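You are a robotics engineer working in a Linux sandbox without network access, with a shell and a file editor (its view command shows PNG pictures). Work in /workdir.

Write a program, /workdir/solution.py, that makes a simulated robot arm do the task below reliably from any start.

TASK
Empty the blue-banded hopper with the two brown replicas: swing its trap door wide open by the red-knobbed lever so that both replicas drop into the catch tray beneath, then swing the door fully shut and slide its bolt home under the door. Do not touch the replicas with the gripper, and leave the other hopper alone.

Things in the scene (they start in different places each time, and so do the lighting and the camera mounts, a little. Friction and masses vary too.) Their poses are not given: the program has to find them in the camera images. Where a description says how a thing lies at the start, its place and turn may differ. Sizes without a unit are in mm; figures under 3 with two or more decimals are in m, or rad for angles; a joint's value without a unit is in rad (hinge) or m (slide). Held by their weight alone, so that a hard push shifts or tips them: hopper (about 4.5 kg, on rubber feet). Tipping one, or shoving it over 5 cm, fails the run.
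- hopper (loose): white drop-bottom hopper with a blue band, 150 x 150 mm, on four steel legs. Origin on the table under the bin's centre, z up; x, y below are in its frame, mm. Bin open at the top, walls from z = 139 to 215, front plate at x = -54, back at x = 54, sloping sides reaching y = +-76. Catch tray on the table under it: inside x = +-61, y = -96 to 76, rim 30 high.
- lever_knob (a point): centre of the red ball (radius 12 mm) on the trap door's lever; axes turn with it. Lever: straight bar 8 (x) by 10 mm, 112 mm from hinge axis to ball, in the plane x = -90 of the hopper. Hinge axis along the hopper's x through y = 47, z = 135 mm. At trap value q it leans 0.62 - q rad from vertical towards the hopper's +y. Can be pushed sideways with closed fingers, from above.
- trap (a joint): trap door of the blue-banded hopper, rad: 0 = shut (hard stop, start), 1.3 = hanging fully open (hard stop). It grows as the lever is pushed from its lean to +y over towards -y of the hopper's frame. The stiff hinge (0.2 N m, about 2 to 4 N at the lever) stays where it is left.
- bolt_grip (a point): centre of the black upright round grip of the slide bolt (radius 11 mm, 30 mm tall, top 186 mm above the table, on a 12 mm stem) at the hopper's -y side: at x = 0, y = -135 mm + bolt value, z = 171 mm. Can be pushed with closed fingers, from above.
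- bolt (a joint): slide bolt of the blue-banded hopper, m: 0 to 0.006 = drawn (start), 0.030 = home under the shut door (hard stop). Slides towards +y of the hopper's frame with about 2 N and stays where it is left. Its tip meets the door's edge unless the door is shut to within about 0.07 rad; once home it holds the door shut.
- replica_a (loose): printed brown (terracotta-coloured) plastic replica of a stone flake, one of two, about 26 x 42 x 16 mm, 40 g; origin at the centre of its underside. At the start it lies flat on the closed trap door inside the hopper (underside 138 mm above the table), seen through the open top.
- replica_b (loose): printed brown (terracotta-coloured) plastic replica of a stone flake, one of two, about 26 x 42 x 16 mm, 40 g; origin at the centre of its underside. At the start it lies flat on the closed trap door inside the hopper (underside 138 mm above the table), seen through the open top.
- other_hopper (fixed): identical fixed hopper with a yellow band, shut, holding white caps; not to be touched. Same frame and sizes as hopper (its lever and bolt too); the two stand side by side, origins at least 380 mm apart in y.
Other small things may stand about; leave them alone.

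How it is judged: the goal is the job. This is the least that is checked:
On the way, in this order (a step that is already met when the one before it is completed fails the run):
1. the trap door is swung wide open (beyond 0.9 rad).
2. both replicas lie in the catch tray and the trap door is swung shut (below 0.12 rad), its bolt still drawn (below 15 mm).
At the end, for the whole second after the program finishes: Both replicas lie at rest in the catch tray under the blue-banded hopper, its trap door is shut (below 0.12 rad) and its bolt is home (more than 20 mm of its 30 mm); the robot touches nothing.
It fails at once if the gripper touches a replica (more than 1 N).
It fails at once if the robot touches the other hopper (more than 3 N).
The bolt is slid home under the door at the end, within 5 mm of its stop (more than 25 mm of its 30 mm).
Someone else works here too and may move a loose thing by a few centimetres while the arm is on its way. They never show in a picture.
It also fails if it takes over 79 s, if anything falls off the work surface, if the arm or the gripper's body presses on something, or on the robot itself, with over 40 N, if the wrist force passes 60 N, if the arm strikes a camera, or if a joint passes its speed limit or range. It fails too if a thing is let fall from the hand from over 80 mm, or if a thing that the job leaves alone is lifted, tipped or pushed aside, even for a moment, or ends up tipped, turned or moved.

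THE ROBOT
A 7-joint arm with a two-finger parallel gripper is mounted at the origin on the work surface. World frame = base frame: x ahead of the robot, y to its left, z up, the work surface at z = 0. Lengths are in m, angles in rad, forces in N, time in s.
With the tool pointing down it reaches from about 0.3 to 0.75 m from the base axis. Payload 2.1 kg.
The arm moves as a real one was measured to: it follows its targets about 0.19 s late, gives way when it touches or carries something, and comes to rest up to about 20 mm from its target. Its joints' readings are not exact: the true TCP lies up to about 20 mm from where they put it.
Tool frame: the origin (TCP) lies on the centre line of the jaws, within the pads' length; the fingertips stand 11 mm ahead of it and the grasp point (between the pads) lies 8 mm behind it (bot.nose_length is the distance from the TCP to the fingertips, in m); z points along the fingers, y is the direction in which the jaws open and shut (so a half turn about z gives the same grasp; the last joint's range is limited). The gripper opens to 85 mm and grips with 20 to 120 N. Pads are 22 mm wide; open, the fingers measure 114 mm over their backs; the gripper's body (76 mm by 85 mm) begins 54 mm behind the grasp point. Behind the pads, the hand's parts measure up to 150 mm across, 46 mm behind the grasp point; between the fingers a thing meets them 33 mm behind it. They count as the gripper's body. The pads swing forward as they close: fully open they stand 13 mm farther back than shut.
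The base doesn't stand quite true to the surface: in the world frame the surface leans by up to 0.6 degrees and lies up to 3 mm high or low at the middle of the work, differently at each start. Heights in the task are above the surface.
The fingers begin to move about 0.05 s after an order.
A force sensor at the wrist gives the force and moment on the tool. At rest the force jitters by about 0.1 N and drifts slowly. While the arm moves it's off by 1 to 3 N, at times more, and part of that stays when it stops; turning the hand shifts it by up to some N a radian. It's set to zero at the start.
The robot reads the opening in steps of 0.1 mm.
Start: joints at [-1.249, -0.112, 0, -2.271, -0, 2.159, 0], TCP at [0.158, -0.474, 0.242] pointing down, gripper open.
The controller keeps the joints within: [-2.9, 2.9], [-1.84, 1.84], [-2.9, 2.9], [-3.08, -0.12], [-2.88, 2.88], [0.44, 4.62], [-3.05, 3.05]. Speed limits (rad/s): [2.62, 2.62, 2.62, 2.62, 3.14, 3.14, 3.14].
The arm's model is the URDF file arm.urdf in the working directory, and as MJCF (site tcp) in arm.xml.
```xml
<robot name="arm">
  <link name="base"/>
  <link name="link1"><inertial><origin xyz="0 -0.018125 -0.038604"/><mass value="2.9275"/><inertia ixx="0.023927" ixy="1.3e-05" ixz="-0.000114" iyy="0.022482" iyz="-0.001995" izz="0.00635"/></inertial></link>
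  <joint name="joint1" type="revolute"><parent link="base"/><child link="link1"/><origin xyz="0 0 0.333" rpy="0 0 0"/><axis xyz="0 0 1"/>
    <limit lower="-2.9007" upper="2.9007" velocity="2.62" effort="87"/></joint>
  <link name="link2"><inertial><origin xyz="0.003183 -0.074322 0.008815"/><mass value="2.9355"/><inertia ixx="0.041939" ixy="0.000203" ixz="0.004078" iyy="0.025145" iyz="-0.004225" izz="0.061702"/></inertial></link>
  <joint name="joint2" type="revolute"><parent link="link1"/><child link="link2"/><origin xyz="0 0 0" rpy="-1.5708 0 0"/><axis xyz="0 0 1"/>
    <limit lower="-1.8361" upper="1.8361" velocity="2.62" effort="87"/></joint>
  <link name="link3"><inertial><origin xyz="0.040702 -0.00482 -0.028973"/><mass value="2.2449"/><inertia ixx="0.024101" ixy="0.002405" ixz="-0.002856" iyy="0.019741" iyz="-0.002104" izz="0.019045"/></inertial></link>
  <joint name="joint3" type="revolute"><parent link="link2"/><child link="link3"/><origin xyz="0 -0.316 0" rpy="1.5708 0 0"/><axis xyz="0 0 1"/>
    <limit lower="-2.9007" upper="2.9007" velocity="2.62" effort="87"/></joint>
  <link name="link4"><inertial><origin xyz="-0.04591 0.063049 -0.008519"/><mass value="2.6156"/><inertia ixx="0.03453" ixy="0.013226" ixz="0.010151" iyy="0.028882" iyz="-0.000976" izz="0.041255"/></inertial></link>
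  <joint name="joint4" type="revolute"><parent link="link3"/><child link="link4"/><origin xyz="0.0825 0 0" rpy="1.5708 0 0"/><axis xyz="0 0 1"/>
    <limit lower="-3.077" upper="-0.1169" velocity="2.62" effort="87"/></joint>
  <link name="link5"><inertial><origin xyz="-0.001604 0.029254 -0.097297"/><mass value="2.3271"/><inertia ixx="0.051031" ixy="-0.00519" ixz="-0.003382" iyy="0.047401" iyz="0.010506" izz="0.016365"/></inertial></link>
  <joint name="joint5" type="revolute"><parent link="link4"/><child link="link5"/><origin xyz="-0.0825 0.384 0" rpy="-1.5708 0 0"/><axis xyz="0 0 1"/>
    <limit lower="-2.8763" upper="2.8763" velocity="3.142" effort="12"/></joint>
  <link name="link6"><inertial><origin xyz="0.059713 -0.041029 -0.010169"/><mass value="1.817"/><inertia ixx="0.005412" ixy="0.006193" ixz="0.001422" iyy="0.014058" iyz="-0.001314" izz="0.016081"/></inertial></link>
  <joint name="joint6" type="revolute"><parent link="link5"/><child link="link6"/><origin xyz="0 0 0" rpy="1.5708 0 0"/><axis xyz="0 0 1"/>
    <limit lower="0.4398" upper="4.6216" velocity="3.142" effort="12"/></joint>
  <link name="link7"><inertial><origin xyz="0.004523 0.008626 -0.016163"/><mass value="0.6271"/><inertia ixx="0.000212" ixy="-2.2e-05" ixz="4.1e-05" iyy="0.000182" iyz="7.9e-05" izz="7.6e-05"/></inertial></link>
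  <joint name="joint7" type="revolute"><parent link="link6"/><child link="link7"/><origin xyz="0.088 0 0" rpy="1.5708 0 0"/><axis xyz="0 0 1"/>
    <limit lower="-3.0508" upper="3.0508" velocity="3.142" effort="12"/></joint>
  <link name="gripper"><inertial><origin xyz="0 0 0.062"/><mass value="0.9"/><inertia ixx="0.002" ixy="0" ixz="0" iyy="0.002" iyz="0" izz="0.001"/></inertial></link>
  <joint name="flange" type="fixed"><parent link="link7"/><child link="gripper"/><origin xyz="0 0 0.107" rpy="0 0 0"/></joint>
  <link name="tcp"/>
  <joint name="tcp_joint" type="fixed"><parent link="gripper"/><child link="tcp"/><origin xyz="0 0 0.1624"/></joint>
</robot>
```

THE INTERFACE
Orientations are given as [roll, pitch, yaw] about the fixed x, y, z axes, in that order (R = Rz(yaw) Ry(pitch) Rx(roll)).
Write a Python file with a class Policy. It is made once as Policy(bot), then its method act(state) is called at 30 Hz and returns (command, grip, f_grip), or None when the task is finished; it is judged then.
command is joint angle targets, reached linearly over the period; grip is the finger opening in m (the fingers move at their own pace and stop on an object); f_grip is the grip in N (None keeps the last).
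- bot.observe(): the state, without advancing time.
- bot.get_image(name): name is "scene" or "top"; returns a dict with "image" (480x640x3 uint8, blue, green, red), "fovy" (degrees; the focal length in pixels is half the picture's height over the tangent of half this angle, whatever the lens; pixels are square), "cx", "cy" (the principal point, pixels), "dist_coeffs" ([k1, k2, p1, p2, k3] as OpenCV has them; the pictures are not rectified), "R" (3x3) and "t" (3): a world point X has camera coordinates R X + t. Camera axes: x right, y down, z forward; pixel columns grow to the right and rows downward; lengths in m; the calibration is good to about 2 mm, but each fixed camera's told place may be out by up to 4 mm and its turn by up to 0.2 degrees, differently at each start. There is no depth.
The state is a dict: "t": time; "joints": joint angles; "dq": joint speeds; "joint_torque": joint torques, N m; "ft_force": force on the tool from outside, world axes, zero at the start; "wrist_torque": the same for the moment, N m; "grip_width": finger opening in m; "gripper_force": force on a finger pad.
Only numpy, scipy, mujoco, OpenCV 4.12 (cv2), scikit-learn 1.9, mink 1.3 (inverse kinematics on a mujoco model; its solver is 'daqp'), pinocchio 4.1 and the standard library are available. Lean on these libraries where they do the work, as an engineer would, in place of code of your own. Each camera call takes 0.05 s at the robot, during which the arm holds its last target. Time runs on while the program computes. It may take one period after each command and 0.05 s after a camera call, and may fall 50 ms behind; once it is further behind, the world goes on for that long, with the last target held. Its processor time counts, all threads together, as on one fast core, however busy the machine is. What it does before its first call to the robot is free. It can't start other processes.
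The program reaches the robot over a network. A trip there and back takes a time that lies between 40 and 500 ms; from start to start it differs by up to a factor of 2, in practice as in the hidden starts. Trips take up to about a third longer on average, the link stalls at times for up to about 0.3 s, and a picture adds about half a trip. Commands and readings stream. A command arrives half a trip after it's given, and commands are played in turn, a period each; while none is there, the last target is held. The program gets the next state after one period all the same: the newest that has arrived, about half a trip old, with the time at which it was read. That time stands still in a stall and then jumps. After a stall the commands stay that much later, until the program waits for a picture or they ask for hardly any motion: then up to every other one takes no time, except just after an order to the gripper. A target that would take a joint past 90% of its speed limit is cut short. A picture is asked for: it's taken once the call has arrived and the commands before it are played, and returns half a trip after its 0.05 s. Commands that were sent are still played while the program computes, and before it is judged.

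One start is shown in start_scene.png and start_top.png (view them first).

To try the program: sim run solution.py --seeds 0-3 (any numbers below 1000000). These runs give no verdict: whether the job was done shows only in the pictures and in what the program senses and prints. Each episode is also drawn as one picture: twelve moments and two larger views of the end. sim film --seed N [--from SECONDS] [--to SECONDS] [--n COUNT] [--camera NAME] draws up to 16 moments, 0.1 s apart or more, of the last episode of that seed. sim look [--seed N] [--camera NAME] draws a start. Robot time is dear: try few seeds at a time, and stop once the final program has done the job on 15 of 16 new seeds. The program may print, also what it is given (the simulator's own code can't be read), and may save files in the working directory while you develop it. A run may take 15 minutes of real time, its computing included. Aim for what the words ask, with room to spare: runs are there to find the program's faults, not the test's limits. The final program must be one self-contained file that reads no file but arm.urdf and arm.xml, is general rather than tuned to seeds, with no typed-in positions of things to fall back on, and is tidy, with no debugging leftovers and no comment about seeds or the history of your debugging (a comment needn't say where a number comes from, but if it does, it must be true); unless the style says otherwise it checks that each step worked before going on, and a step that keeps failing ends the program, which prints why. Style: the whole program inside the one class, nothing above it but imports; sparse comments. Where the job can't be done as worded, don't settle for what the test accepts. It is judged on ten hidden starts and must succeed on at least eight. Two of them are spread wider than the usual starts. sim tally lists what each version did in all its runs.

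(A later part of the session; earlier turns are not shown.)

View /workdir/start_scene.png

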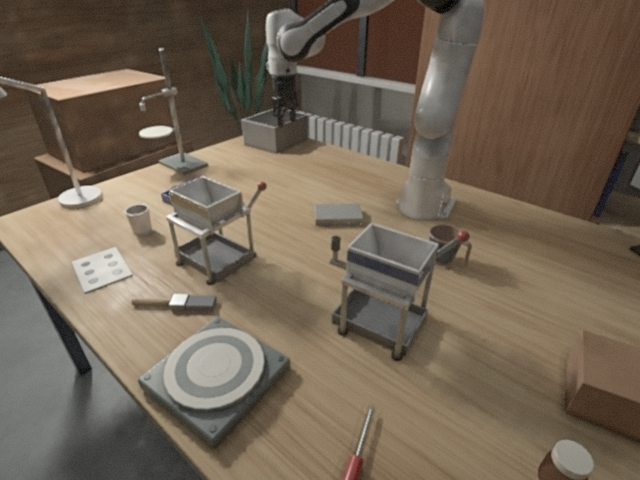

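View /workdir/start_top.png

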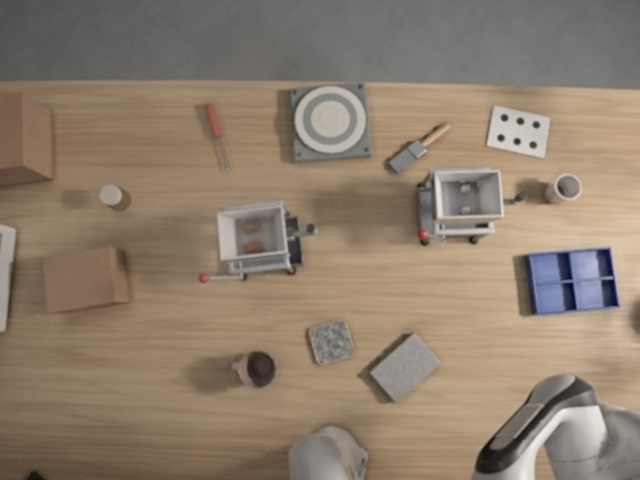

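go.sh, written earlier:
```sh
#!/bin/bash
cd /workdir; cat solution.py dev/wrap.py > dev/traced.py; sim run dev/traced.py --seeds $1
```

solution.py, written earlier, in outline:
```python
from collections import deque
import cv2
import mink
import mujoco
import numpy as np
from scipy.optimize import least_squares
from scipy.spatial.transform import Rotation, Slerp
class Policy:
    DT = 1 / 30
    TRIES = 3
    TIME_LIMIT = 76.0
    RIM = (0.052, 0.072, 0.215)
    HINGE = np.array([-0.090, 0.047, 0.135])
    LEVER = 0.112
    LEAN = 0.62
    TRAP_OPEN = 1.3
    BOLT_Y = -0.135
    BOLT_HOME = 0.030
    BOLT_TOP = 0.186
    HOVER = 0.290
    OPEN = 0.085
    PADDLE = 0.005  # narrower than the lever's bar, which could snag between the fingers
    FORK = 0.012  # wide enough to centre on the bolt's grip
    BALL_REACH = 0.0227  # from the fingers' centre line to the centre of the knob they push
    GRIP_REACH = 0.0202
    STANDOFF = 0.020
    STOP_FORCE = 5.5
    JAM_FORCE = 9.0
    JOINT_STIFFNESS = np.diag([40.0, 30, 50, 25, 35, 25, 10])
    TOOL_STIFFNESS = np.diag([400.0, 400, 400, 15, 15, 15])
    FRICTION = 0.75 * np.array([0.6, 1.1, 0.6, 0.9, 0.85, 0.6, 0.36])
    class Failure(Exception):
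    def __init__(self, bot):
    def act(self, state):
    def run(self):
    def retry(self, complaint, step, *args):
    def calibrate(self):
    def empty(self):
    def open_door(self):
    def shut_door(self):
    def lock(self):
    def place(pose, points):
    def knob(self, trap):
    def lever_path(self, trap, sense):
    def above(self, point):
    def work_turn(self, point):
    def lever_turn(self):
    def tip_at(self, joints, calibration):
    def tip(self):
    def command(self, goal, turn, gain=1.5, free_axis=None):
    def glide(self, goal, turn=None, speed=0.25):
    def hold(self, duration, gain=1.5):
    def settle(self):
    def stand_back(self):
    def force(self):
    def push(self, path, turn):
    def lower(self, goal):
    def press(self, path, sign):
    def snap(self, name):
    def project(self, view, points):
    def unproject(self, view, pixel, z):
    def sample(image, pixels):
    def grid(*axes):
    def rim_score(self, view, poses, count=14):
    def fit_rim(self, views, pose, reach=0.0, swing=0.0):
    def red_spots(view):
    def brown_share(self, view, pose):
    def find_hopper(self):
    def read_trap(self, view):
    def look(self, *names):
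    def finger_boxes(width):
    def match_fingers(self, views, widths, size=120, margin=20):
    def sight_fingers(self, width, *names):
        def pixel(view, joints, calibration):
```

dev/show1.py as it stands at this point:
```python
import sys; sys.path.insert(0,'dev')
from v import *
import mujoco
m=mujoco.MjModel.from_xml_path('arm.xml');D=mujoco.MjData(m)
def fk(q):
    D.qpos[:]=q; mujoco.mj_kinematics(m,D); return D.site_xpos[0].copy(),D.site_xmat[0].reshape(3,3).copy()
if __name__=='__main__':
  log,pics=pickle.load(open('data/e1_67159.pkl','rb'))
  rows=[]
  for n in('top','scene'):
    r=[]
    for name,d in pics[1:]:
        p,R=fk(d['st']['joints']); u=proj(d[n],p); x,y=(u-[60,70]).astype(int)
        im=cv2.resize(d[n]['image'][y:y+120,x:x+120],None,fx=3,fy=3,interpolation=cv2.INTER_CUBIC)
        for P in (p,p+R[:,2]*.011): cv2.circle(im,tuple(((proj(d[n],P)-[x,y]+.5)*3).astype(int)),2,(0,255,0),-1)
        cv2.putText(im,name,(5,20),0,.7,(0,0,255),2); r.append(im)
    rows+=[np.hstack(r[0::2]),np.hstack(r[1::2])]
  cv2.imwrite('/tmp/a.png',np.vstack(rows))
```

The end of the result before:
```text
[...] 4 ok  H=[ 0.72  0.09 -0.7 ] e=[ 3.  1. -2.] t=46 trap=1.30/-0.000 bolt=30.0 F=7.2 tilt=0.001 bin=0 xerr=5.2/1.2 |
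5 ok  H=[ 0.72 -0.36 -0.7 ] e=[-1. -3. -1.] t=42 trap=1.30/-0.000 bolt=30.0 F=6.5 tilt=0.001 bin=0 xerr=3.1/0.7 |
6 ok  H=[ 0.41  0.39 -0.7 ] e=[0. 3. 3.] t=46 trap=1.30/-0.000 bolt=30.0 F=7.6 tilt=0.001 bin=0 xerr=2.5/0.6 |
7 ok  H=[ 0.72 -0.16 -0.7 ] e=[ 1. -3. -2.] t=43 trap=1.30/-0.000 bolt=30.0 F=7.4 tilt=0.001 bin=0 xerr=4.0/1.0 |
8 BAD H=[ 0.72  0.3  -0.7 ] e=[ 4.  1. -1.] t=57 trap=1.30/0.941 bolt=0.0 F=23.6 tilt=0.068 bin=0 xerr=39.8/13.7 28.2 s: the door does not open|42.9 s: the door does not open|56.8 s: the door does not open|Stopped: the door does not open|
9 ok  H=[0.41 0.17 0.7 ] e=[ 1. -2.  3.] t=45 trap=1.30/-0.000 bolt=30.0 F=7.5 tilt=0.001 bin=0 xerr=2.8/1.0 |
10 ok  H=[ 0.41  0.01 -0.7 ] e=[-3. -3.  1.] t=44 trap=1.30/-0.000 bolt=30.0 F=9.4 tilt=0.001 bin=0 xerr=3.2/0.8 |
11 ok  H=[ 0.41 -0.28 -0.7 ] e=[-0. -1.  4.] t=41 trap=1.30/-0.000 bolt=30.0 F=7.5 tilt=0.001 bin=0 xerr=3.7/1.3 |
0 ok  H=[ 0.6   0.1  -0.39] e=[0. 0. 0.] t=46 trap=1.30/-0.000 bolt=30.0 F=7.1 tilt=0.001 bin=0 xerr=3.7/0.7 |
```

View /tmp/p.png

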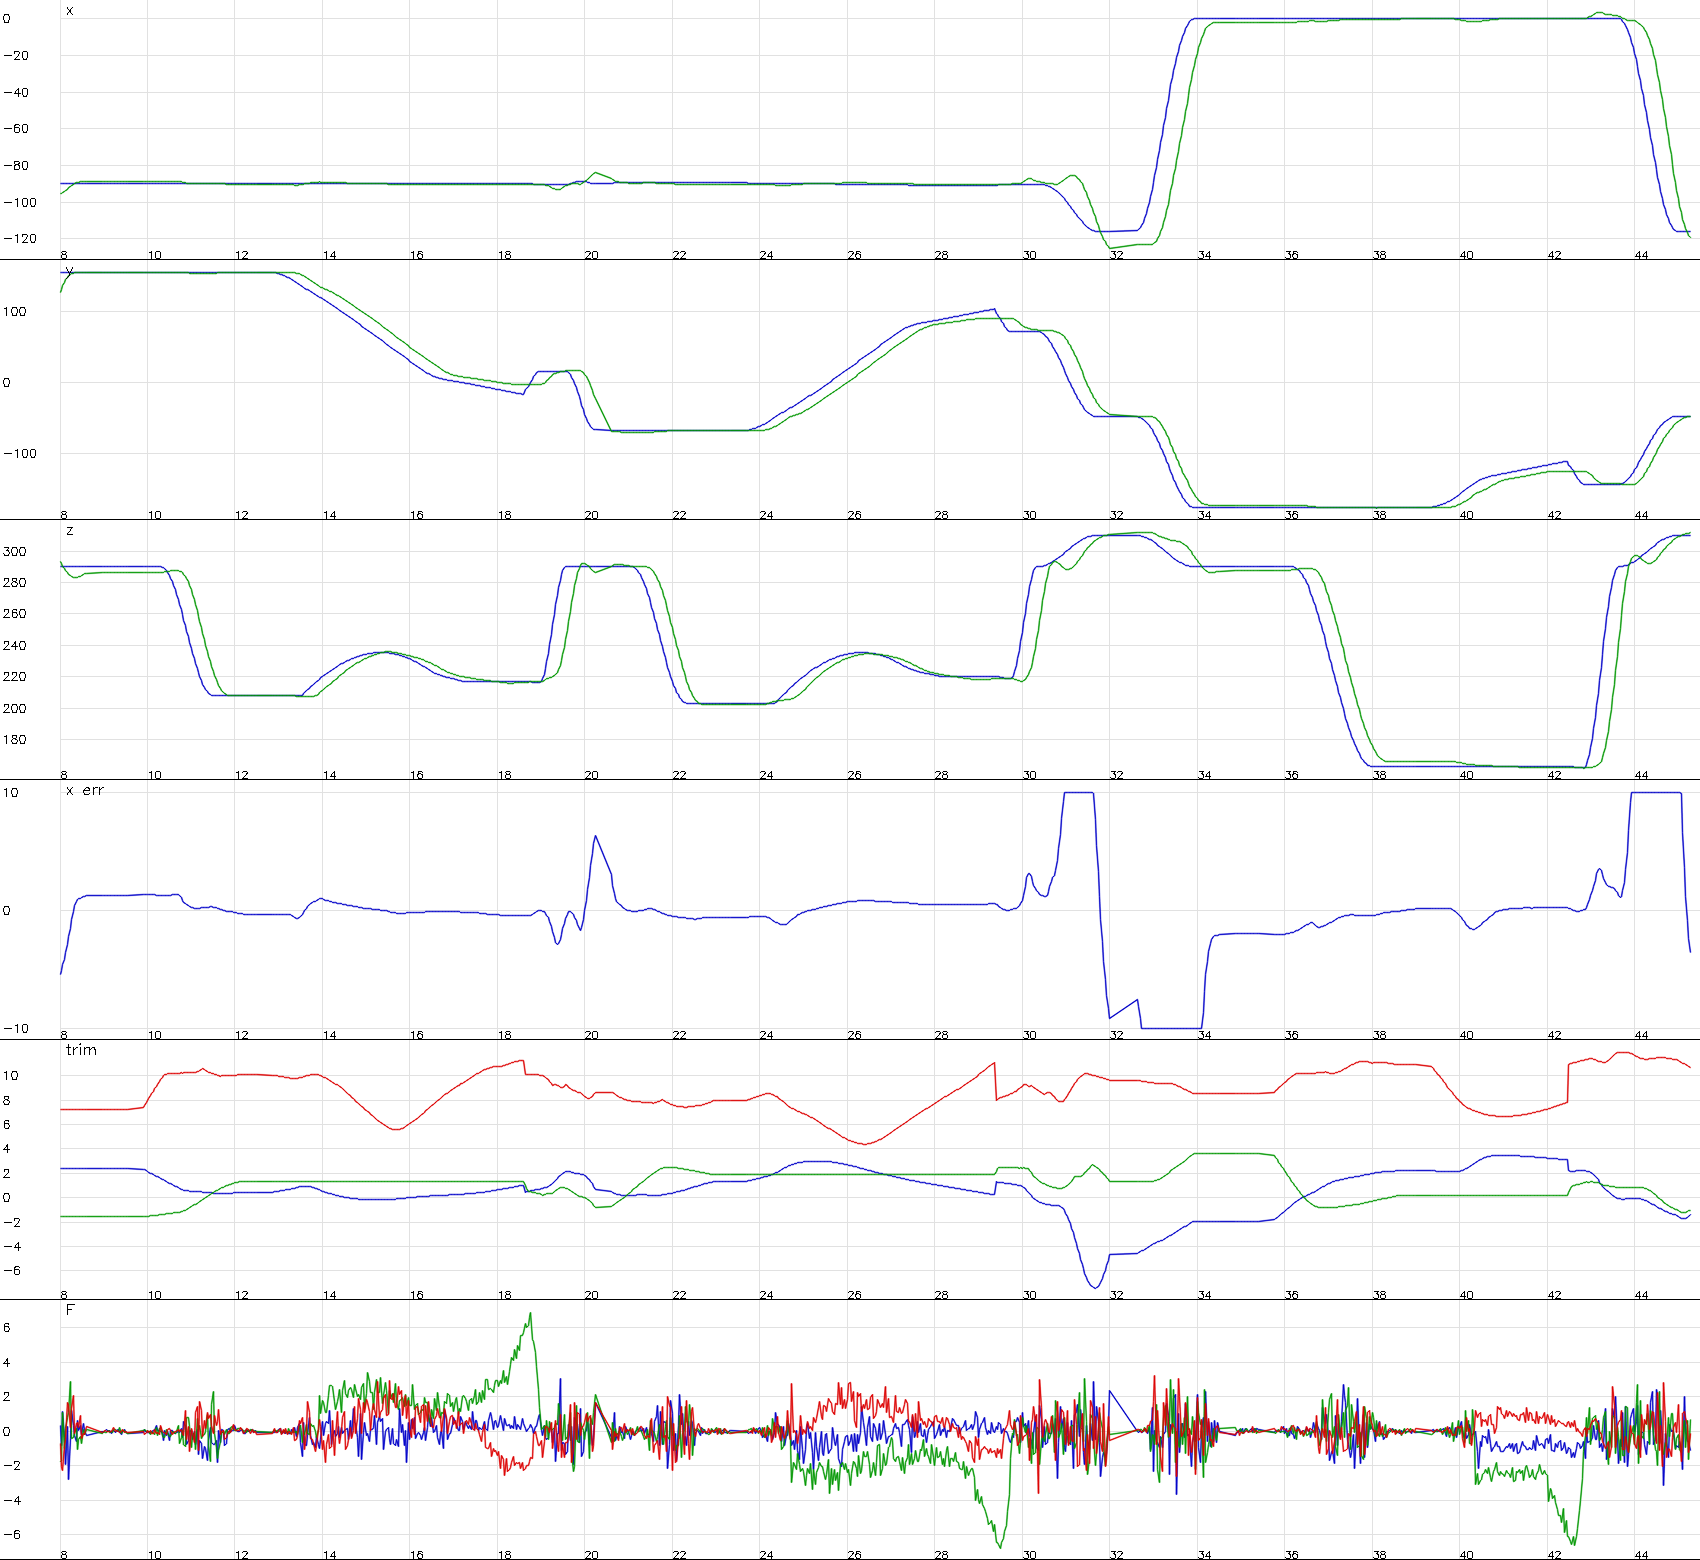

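```bash
cd /workdir; time dev/go.sh 0-3
```

```text
seed 0: ran (49.73 s, 0.06 s of it while the program computed)
  peaks (forces smoothed over 0.04 s; joint_speed as a share of its limit): {'wrist_N': 7.92, 'joint_speed': 0.67}
  printed:
      0.5 found [ 0.4796  0.2776 -0.1936] [ 0.9 -5.3] {'top': 0.44, 'scene': 0.52} {'top': -0.044, 'scene': 0.004} brown 0.1967
      6.3 look ('scene', 'top') moved [ 0.  -0.3  0. ] trap 0.0 [0.53, 0.44] brown 0.2011
      7.6 look ('scene', 'top') moved [0. 0. 0.] trap 0.0 [0.53, 0.44] brown 0.1978
      7.6 fingers scene [-1.6  5. ] 0.74
      7.6 fingers top [1.6 1.4] 0.62
     11.1 fingers scene [ 2.6 -3.4] 0.56
     20.9 push -> 0.0005
     21.8 look ('scene',) moved [-0.3  0.3  0. ] trap 1.272 [0.51]
     24.9 look ('scene',) moved [0. 0. 0.] trap 1.268 [0.51]
     32.0 push -> -0.0015
     34.6 look ('scene', 'top') moved [ 0.  0. -4.] trap 0.0 [0.52, 0.43] brown 0.0
     38.0 fingers scene [0.6 1.2] 0.78
     45.9 push -> -0.0001
     48.3 look ('scene', 'top') moved [  0.3   0.3 -12. ] trap 0.0 [0.53, 0.44] brown 0.0
    Done: hopper empty, door shut, bolt home
    saved 45114 cal [  3.2  -4.3   3.5  -7.8  15.3 -23.   -0.    3.    3.1  -4.9]
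seed 1: ran (47.51 s, 0.12 s of it while the program computed)
  peaks (forces smoothed over 0.04 s; joint_speed as a share of its limit): {'wrist_N': 7.82, 'joint_speed': 0.66}
  printed:
      0.4 found [ 0.5937 -0.1316  0.1824] [-2.9  1.6] {'top': 0.4, 'scene': 0.47} {'top': 0.012, 'scene': 0.008} brown 0.2022
      4.4 look ('scene', 'top') moved [-0.3  0.   0. ] trap 0.002 [0.5, 0.42] brown 0.2011
      5.7 look ('scene', 'top') moved [0.3 0.  0. ] trap 0.0 [0.48, 0.41] brown 0.2011
      5.7 fingers scene [6.4 3.6] 0.79
      5.7 fingers top [-8.2  3.6] 0.6
      9.1 fingers scene [ 0.6 -0.4] 0.72
     18.9 push -> -0.0033
     19.9 look ('scene',) moved [ 0.   0.3 -4. ] trap 1.3 [0.56]
     22.9 look ('scene',) moved [ 0.3 -0.3  4. ] trap 1.296 [0.56]
     29.7 push -> 0.0017
     32.2 look ('scene', 'top') moved [0. 0. 4.] trap 0.0 [0.49, 0.4] brown 0.0
     35.7 fingers scene [0.6 1. ] 0.78
     43.7 push -> 0.0014
     46.1 look ('scene', 'top') moved [0.7 0.  0. ] trap 0.0 [0.48, 0.4] brown 0.0
    Done: hopper empty, door shut, bolt home
    saved 96223 cal [  4.    3.2   4.9  -4.4   7.  -21.   -0.   -3.6   7.8   0.4]
seed 2: ran (51.17 s, 0.1 s of it while the program computed)
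  peaks (forces smoothed over 0.04 s; joint_speed as a share of its limit): {'wrist_N': 8.61, 'joint_speed': 0.67}
  printed:
      0.6 found [ 0.5587  0.1287 -0.1576] [2.3 0.3] {'top': 0.53, 'scene': 0.57} {'top': -0.028, 'scene': -0.008} brown 0.2567
      6.1 look ('scene', 'top') moved [0. 0. 0.] trap 0.002 [0.56, 0.54] brown 0.2544
      7.5 look ('scene', 'top') moved [0. 0. 0.] trap 0.002 [0.56, 0.54] brown 0.2633
      7.5 fingers scene [-0.8  4.4] 0.79
      7.5 fingers top [-0.2  0.6] 0.54
     11.2 fingers scene [ 2.8 -2.6] 0.7
     20.8 push -> 0.0006
     22.0 look ('scene',) moved [ 0.  -0.3  0. ] trap 1.292 [0.54]
     25.0 look ('scene',) moved [0.  0.3 0. ] trap 1.288 [0.49]
     32.4 push -> -0.0016
     35.0 look ('scene', 'top') moved [  0.3   0.  -12. ] trap 0.004 [0.55, 0.52] brown 0.0
     38.8 fingers scene [0.8 0.6] 0.81
     47.1 push -> -0.0003
     49.7 look ('scene', 'top') moved [ 0.3  0.  -8. ] trap 0.004 [0.55, 0.52] brown 0.0
    Done: hopper empty, door shut, bolt home
    saved 13761 cal [  2.1  -1.1   3.7  -5.3  12.4 -25.9   0.    4.9   2.3  -1.9]
seed 3: ran (46.64 s, 0.31 s of it while the program computed)
  peaks (forces smoothed over 0.04 s; joint_speed as a share of its limit): {'wrist_N': 8.76, 'joint_speed': 0.66}
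  printed:
      0.4 found [ 0.53   -0.2963  0.0344] [0.6 1.4] {'top': 0.55, 'scene': 0.53} {'top': -0.012, 'scene': -0.012} brown 0.2211
      3.6 look ('scene', 'top') moved [0. 0. 0.] trap 0.0 [0.52, 0.54] brown 0.2256
      4.8 look ('scene', 'top') moved [0. 0. 0.] trap 0.0 [0.53, 0.54] brown 0.2211
      4.8 fingers scene [1.8 1.8] 0.6
      4.8 fingers top [-5.6 -0.6] 0.63
      8.1 fingers scene [ 0.6 -0.8] 0.76
     17.9 push -> 0.0005
     19.0 look ('scene',) moved [ 0.  0. -4.] trap 1.3 [0.53]
     22.0 look ('scene',) moved [-0.3  0.  -8. ] trap 1.3 [0.49]
     28.7 push -> -0.0014
     31.1 look ('scene', 'top') moved [ 0.3  0.3 12. ] trap 0.0 [0.52, 0.52] brown 0.0
     34.7 fingers scene [-0.2  0.2] 0.75
     42.9 push -> -0.0008
     45.2 look ('scene', 'top') moved [ 0.3 -0.3  0. ] trap 0.004 [0.52, 0.53] brown 0.0
    Done: hopper empty, door shut, bolt home
    saved 56330 cal [  2.9   0.2   4.   -2.9   3.9 -13.9   0.    0.3   3.3   0.9]
seed 0 drawn, picture: /workdir/pics/film_14_0.png
seed 1 drawn, picture: /workdir/pics/film_14_1.png
seed 2 drawn, picture: /workdir/pics/film_14_2.png
seed 3 drawn, picture: /workdir/pics/film_14_3.png
4 run

real	0m54.693s
user	0m0.033s
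sys	0m0.000s
```

```bash
cd /workdir; cat > dev/ends.py <<'E'
import sys,pickle,numpy as np,cv2; sys.path.insert(0,'.')
from solution import Policy
class B:
    nose_length=.011
    def observe(s): return None
    def get_image(s,n): return s.cur
def load(k):
    d=pickle.load(open(f'data/r_{k}.pkl','rb')); b=B(); p=Policy(b); p.pixel_shift=d['shift']; p.hopper=d['hopper']; return d,b,p
if __name__=='__main__':
  rows=[]
  for k in sys.argv[1:]:
    d,b,p=load(k); r=[]
    T=[s for s in d['shots'] if s[0]=='top']; S=[s for s in d['shots'] if s[0]=='scene']
    for (n,c,st,h),z,w in((T[-2],.15,70),(T[-1],.15,70),(S[0],.12,85),(S[-1],.12,85)):
        b.cur=c; v=p.snap(n); u=p.project(v,p.place(p.hopper,[0,-.02,z])).round(); sc=440/(2*w)
        im=cv2.resize(cv2.getRectSubPix(c['image'],(2*w,2*w),tuple(u-.5)),(440,440),interpolation=cv2.INTER_CUBIC)
        im=(255*(im/255.)**.75).astype(np.uint8)
        for y,col in((-.135,(0,255,255)),(-.105,(0,255,0))):
            q=(p.project(v,p.place(p.hopper,[0,y,.186]))-u+w+.5)*sc; cv2.circle(im,tuple(q.astype(int)),2,col,-1)
        cv2.putText(im,k,(5,20),0,.6,(0,0,255),2); r.append(im)
    rows.append(np.hstack(r))
  cv2.imwrite('/tmp/a.png',np.vstack(rows))
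E
python dev/ends.py 45114 96223 13761 56330
```

View /tmp/a.png

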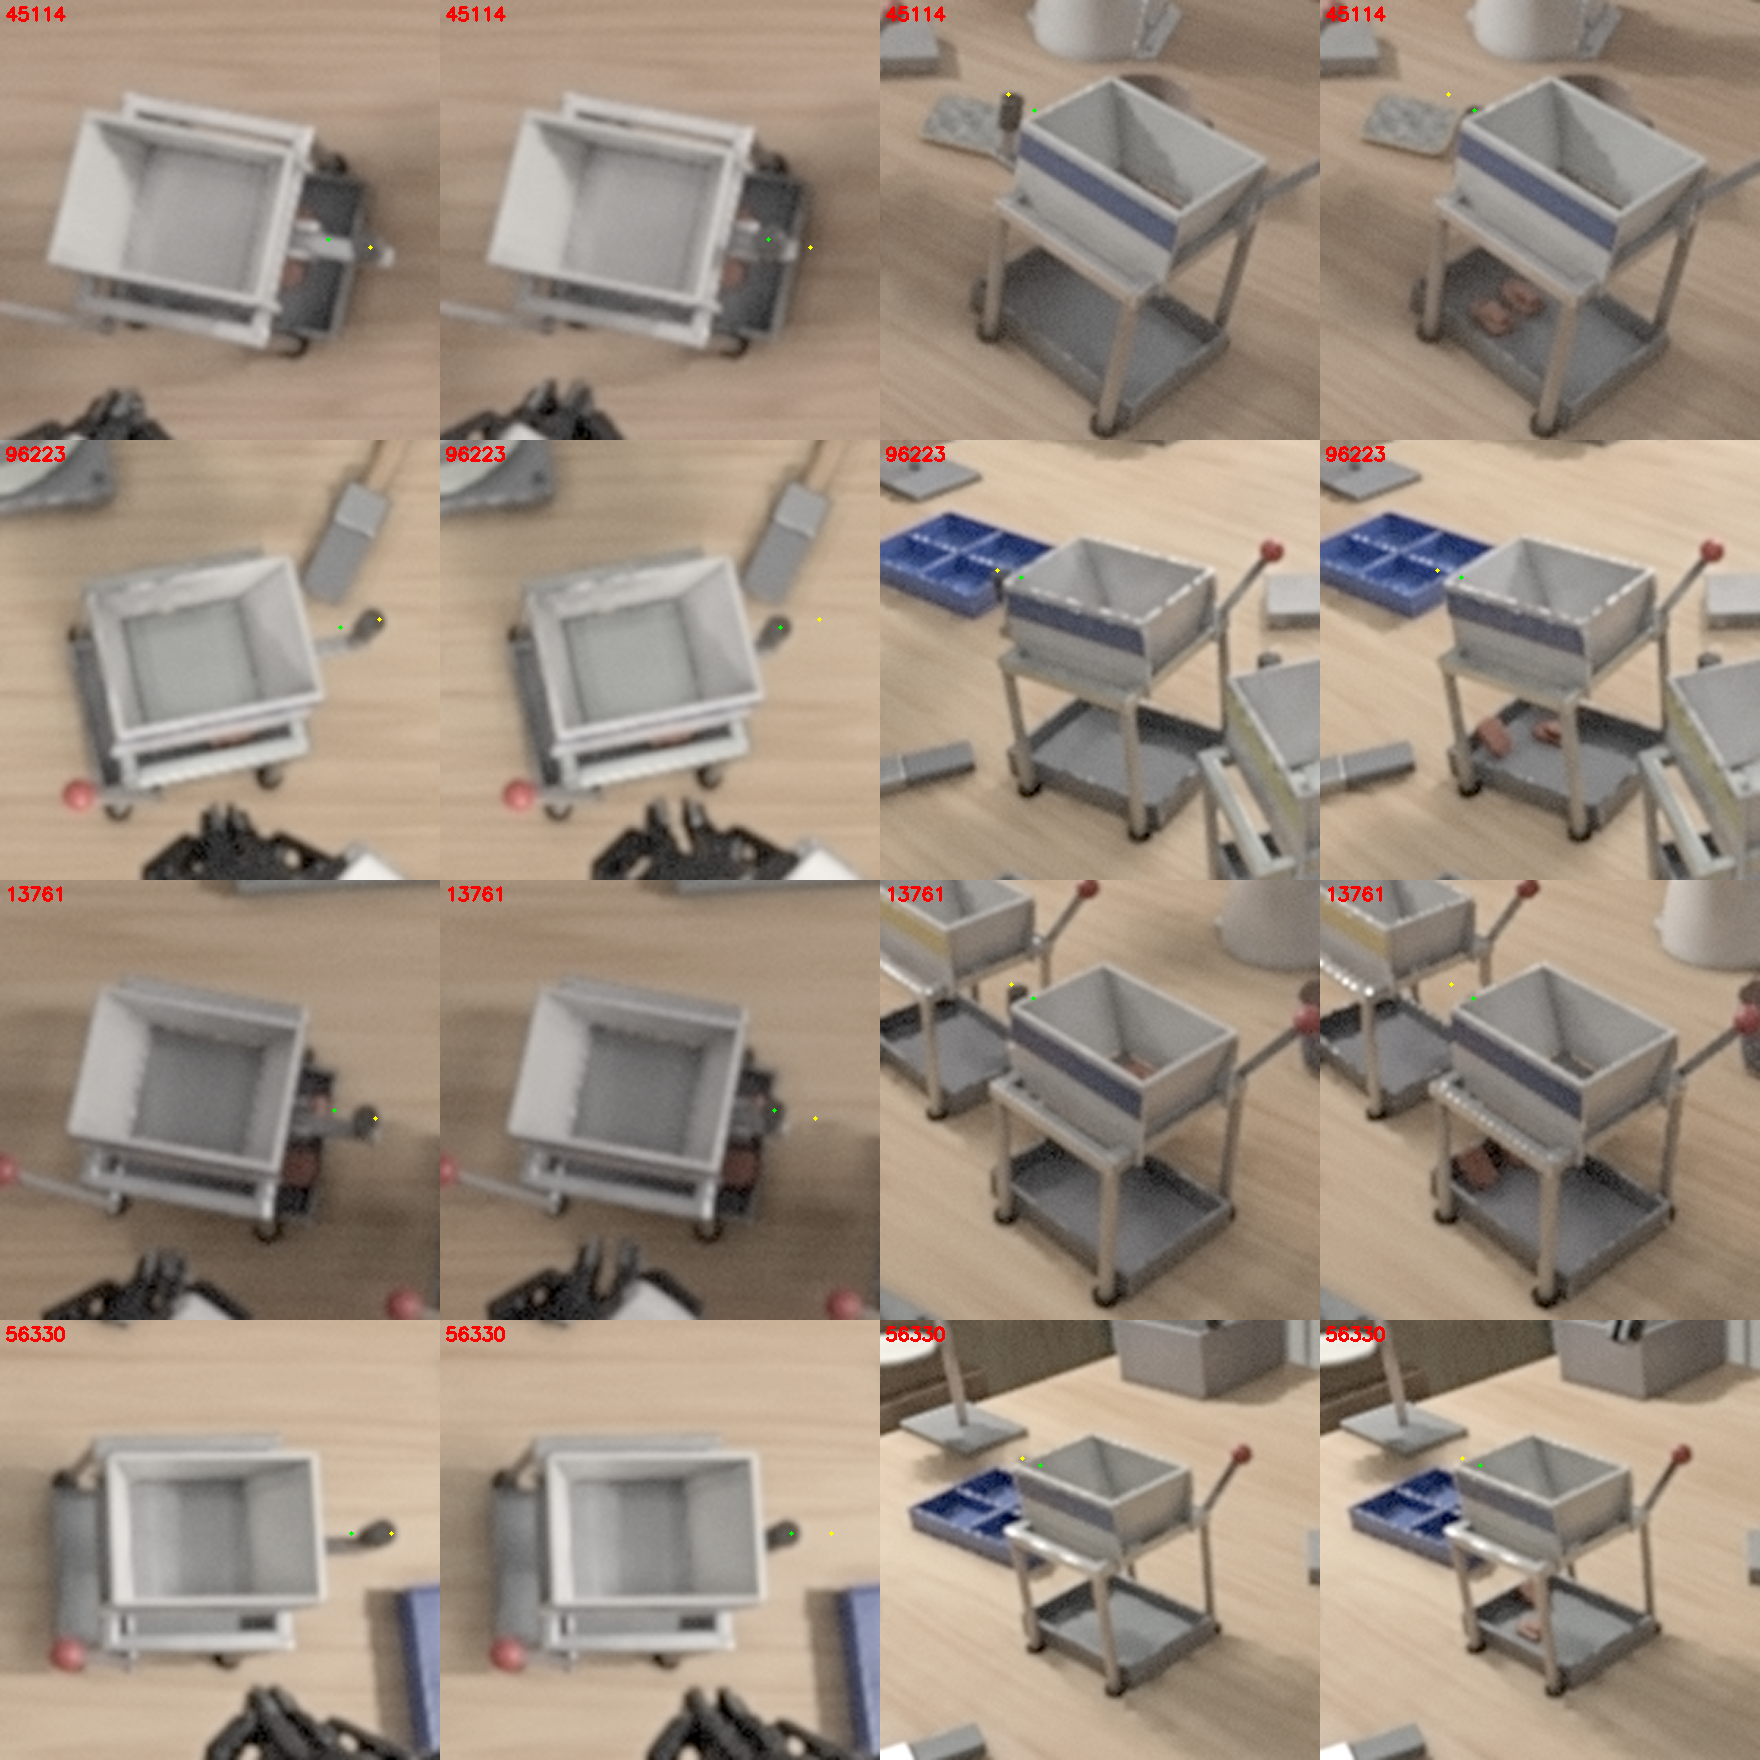

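```bash
cd /workdir; export OMP_NUM_THREADS=1; cat > dev/drop.py <<'E'
import mujoco,numpy as np
from multiprocessing import Pool
def one(seed,w):
    r=np.random.default_rng(seed); mu=r.uniform(.25,.8)
    v=' '.join(f'{a*x} {b*y} {z}' for a in(1,-1) for b in(1,-1) for x,y,z in((.013,.017,0),(.009,.021,0),(.013,.017,.008),(.009,.021,.008),(.006,.012,.016)))
    m=mujoco.MjModel.from_xml_string(f'''<mujoco><compiler angle="radian"/><option timestep=".0016667" cone="elliptic" integrator="implicitfast"/><default><geom friction="{mu}" solref=".006 1"/></default><asset><mesh name="m" vertex="{v}"/></asset><worldbody>
    <geom type="plane" size="1 1 .1" pos="0 0 .003"/><geom type="box" size=".064 .0015 .015" pos="0 -.0975 .015"/><geom type="box" size=".0015 .09 .015" pos=".0625 -.01 .015"/><geom type="box" size=".0015 .09 .015" pos="-.0625 -.01 .015"/>
    <body pos="0 .047 .135"><joint axis="1 0 0" armature="10"/><geom type="box" size=".05 .047 .003" pos="0 -.047 0"/></body>
    <body pos=".022 {r.uniform(-.012,.012)} .138" euler="0 0 {r.uniform(-.25,.25)}"><freejoint/><geom type="mesh" mesh="m" mass=".04"/></body></worldbody></mujoco>''')
    d=mujoco.MjData(m)
    while d.time<1.3/w+1.5:
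        d.qpos[0]=np.clip((d.time-.2)*w,0,1.3); d.qvel[0]=w*(0<d.qpos[0]<1.3); mujoco.mj_step(m,d)
    return mu,d.xipos[2,1],d.qpos[3],abs(d.xmat[2,8])
with Pool(4) as P:
  for w in(.1,.2,.3,.4,.6,.9,1.3,2):
    a=np.array(P.starmap(one,[(i,w) for i in range(120)]))
    print(w,'out',(a[:,1]<-.097).sum(),'leaning',(a[:,3]<.85).sum(),'ymean %.3f zmax %.3f'%(a[:,1].mean(),a[:,2].max()),'lean by mu',[int((a[(a[:,0]>lo)&(a[:,0]<lo+.14),3]<.85).sum()) for lo in(.25,.39,.53,.67)])
E
python dev/drop.py
```

```text
0.1 out 0 leaning 59 ymean -0.076 zmax 0.025 lean by mu [12, 22, 13, 12]
0.2 out 0 leaning 83 ymean -0.078 zmax 0.025 lean by mu [22, 27, 22, 12]
0.3 out 0 leaning 90 ymean -0.078 zmax 0.025 lean by mu [21, 28, 25, 16]
0.4 out 0 leaning 88 ymean -0.078 zmax 0.026 lean by mu [21, 28, 27, 12]
0.6 out 0 leaning 82 ymean -0.077 zmax 0.025 lean by mu [21, 28, 22, 11]
0.9 out 0 leaning 64 ymean -0.073 zmax 0.026 lean by mu [20, 24, 16, 4]
1.3 out 0 leaning 53 ymean -0.070 zmax 0.025 lean by mu [21, 17, 8, 7]
2 out 0 leaning 25 ymean -0.060 zmax 0.023 lean by mu [9, 9, 3, 4]
```

```bash
cd /workdir; export OMP_NUM_THREADS=1; time (seq 100 219 | xargs -P4 -I{} sim look --seed {} --camera top > /tmp/looks.txt); head -3 /tmp/looks.txt; cat > dev/survey.py <<'E'
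import sys,pickle,re,numpy as np,cv2; sys.path.insert(0,'dev')
from ends import *
c=pickle.load(open('data/s3.pkl','rb'))['top']; b=B(); p=Policy(b); out=[]
for l in open('/tmp/looks.txt'):
    f=l.split()[-1]; b.cur=dict(c,image=cv2.imread(f)); top=p.snap('top'); yaws=p.grid([0],[0],np.arange(-np.pi,np.pi,.02)); F=[]
    for spot in p.red_spots(top):
        ball=p.unproject(top,spot,.226); poses=yaws+(ball-p.place(yaws,p.knob(0.)))*[1,1,0]
        pose,sc=p.fit_rim([top],poses[np.argmax(p.rim_score(top,poses))]); F.append((sc,p.brown_share(top,pose),pose))
    F.sort(key=lambda e:-e[0]); third=F[2][0] if len(F)>2 else 0; A,O=sorted(F[:2],key=lambda e:-e[1])
    out.append([int(re.findall(r'\d+',f)[0]),*A[2],*O[2],A[0],O[0],third,A[1],O[1]])
out=np.array(sorted(out)); np.save('data/survey.npy',out); np.set_printoptions(precision=3,suppress=True,linewidth=170)
print('seed x y yaw | other | scores, third, brown'); print(out.min(0)); print(out.max(0)); print(np.sort(np.abs(out[:,2]-out[:,5])))
print(out[(out[:,7:9].min(1)<.3)|(out[:,9]>.15)|(out[:,10]<.12)|(out[:,11]>.02)])
def loc(h,P): c,s=np.cos(h[2]),np.sin(h[2]); d=P[:2]-h[:2]; return np.array([c*d[0]+s*d[1],-s*d[0]+c*d[1]])
r=np.array([[o[0],*loc(o[1:4],p.place(o[4:7],p.knob(0.))),*loc(o[1:4],o[4:7]),o[6]-o[3]] for o in out]); k=np.argsort(np.hypot(r[:,1],r[:,2]+.16)); print(r[k[:12]])
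E
python dev/survey.py
```

```text
picture: /workdir/pics/look_6.png
picture: /workdir/pics/look_7.png
picture: /workdir/pics/look_4.png
seed x y yaw | other | scores, third, brown
[ 4.     0.395 -0.328 -0.186  0.419 -0.313 -0.61   0.25   0.224  0.041  0.012  0.   ]
[123.      0.643   0.348   0.242   0.671   0.363   0.578   0.585   0.595   0.319   0.268   0.   ]
[0.242 0.263 0.265 0.267 0.272 0.276 0.278 0.282 0.287 0.295 0.299 0.307 0.311 0.315 0.316 0.319 0.32  0.323 0.324 0.325 0.33  0.333 0.333 0.337 0.338 0.339 0.342 0.343
 0.344 0.345 0.345 0.349 0.351 0.353 0.354 0.355 0.356 0.359 0.361 0.362 0.365 0.367 0.368 0.371 0.371 0.372 0.376 0.383 0.39  0.392 0.393 0.397 0.398 0.4   0.403 0.405
 0.405 0.405 0.41  0.414 0.414 0.42  0.424 0.426 0.429 0.429 0.431 0.433 0.433 0.435 0.435 0.438 0.443 0.443 0.443 0.445 0.445 0.447 0.448 0.449 0.452 0.453 0.453 0.462
 0.465 0.466 0.467 0.47  0.473 0.476 0.479 0.481 0.481 0.495 0.496 0.498 0.501 0.501 0.52  0.521 0.531 0.531 0.536 0.539 0.541 0.543 0.553 0.556 0.557 0.557 0.558 0.561
 0.562 0.567 0.58  0.584 0.589 0.591 0.598 0.604]
[[  5.      0.592  -0.074   0.178   0.604   0.326   0.254   0.488   0.4     0.178   0.251   0.   ]
 [  8.      0.602   0.236  -0.142   0.544  -0.113   0.286   0.35    0.454   0.169   0.218   0.   ]
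 [ 18.      0.574  -0.217   0.09    0.631   0.198  -0.158   0.468   0.291   0.129   0.24    0.   ]
 [ 23.      0.479   0.221  -0.118   0.582  -0.31    0.022   0.417   0.246   0.121   0.242   0.   ]
 [ 25.      0.601   0.124   0.066   0.557  -0.219  -0.286   0.522   0.512   0.113   0.104   0.   ]
 [ 37.      0.476   0.121   0.066   0.564  -0.217  -0.026   0.433   0.545   0.066   0.091   0.   ]
 [ 43.      0.551   0.18   -0.182   0.651  -0.203  -0.274   0.499   0.537   0.053   0.086   0.   ]
 [ 44.      0.575   0.305  -0.098   0.487  -0.286  -0.294   0.25    0.4     0.077   0.241   0.   ]
 [ 50.      0.548   0.257  -0.046   0.521  -0.284  -0.154   0.319   0.495   0.139   0.033   0.   ]
 [ 52.      0.506  -0.171   0.118   0.503   0.31   -0.054   0.506   0.428   0.162   0.262   0.   ]
 [ 53.      0.464   0.189   0.098   0.562  -0.204   0.038   0.433   0.44    0.156   0.232   0.   ]
 [ 66.      0.525  -0.229   0.118   0.535   0.086  -0.578   0.506   0.535   0.179   0.268   0.   ]
 [ 70.      0.548  -0.055  -0.114   0.518   0.252  -0.454   0.512   0.464   0.165   0.233   0.   ]
 [ 72.      0.599   0.178   0.13    0.511  -0.108   0.45    0.549   0.529   0.319   0.233   0.   ]
 [ 73.      0.606   0.235   0.106   0.617  -0.218   0.418   0.502   0.497   0.28    0.121   0.   ]
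 [ 74.      0.567  -0.075   0.202   0.594   0.258  -0.094   0.519   0.448   0.18    0.222   0.   ]
 [ 75.      0.609   0.303  -0.062   0.62   -0.15    0.118   0.413   0.463   0.15    0.188   0.   ]
 [ 84.      0.523  -0.257  -0.066   0.461   0.341   0.466   0.516   0.306   0.158   0.263   0.   ]
 [ 85.      0.518   0.264   0.042   0.618  -0.275  -0.282   0.293   0.545   0.13    0.238   0.   ]
 [ 87.      0.466  -0.242  -0.142   0.522   0.348   0.27    0.453   0.422   0.113   0.113   0.   ]
 [ 89.      0.474   0.115  -0.034   0.486  -0.209  -0.426   0.524   0.495   0.064   0.097   0.   ]
 [ 90.      0.51    0.122   0.09    0.661  -0.245   0.066   0.412   0.462   0.177   0.141   0.   ]
 [ 92.      0.569  -0.122   0.094   0.613   0.231   0.258   0.568   0.514   0.189   0.229   0.   ]
 [ 93.      0.643   0.239   0.162   0.562  -0.151  -0.178   0.462   0.396   0.189   0.203   0.   ]
 [ 94.      0.551  -0.093   0.002   0.561   0.203   0.402   0.509   0.476   0.248   0.258   0.   ]
 [ 95.      0.453   0.274   0.078   0.659  -0.14   -0.39    0.316   0.512   0.102   0.012   0.   ]
 [ 96.      0.421   0.288  -0.146   0.58   -0.234  -0.11    0.433   0.473   0.169   0.261   0.   ]
 [101.      0.635   0.193   0.058   0.65   -0.163  -0.238   0.552   0.516   0.104   0.116   0.   ]
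 [107.      0.618   0.279  -0.07    0.58   -0.288  -0.302   0.391   0.595   0.169   0.226   0.   ]
 [112.      0.552  -0.164  -0.102   0.579   0.315   0.386   0.565   0.224   0.079   0.263   0.   ]
 [114.      0.639  -0.084   0.082   0.59    0.235  -0.314   0.482   0.276   0.118   0.216   0.   ]
 [120.      0.513   0.262   0.05    0.6    -0.082   0.458   0.538   0.456   0.152   0.227   0.   ]
 [121.      0.629   0.185   0.098   0.593  -0.177   0.098   0.509   0.47    0.186   0.194   0.   ]
 [123.      0.621  -0.08    0.242   0.539   0.243  -0.01    0.511   0.387   0.104   0.11    0.   ]]
[[ 40.     -0.018  -0.165   0.073  -0.276   0.016]
 [ 89.     -0.017  -0.186   0.023  -0.324  -0.392]
 [115.      0.032  -0.156   0.115  -0.273  -0.064]
 [ 15.     -0.031  -0.177   0.075  -0.274   0.156]
 [ 37.     -0.014  -0.223   0.065  -0.343  -0.092]
 [ 49.      0.036  -0.221   0.127  -0.333   0.008]
 [102.     -0.032  -0.224   0.032  -0.353  -0.212]
 [104.     -0.05   -0.217   0.042  -0.328   0.02 ]
 [ 42.     -0.075  -0.138  -0.046  -0.279  -0.476]
 [101.     -0.059  -0.222  -0.006  -0.355  -0.296]
 [ 54.      0.077  -0.217   0.172  -0.326   0.04 ]
 [ 17.      0.035  -0.263   0.13   -0.37    0.052]]

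real	1m10.400s
user	0m2.927s
sys	0m0.611s
```

```bash
cd /workdir; python - <<'E'
import sys,pickle,numpy as np,cv2; sys.path.insert(0,'dev')
from ends import *
c=pickle.load(open('data/s3.pkl','rb'))['top']; b=B(); p=Policy(b); S={int(o[0]):o for o in np.load('data/survey.npy')}
T=[]
for k in (40,89,115,15,95,50,43,37,72,73,112,44):
    im=cv2.imread(f'pics/look_{k}.png'); b.cur=dict(c,image=im); v=p.snap('top'); o=S[k]
    u=p.project(v,np.r_[(o[1:3]+o[4:6])/2,.2]).round()
    t=cv2.resize(cv2.getRectSubPix(im,(400,200),tuple(u)),None,fx=1.6,fy=1.6,interpolation=cv2.INTER_CUBIC); cv2.putText(t,str(k),(5,20),0,.7,(0,0,255),2); T.append(t)
cv2.imwrite('/tmp/a.png',np.vstack([np.hstack(T[i:i+3]) for i in range(0,12,3)]))
E
```

View /tmp/a.png

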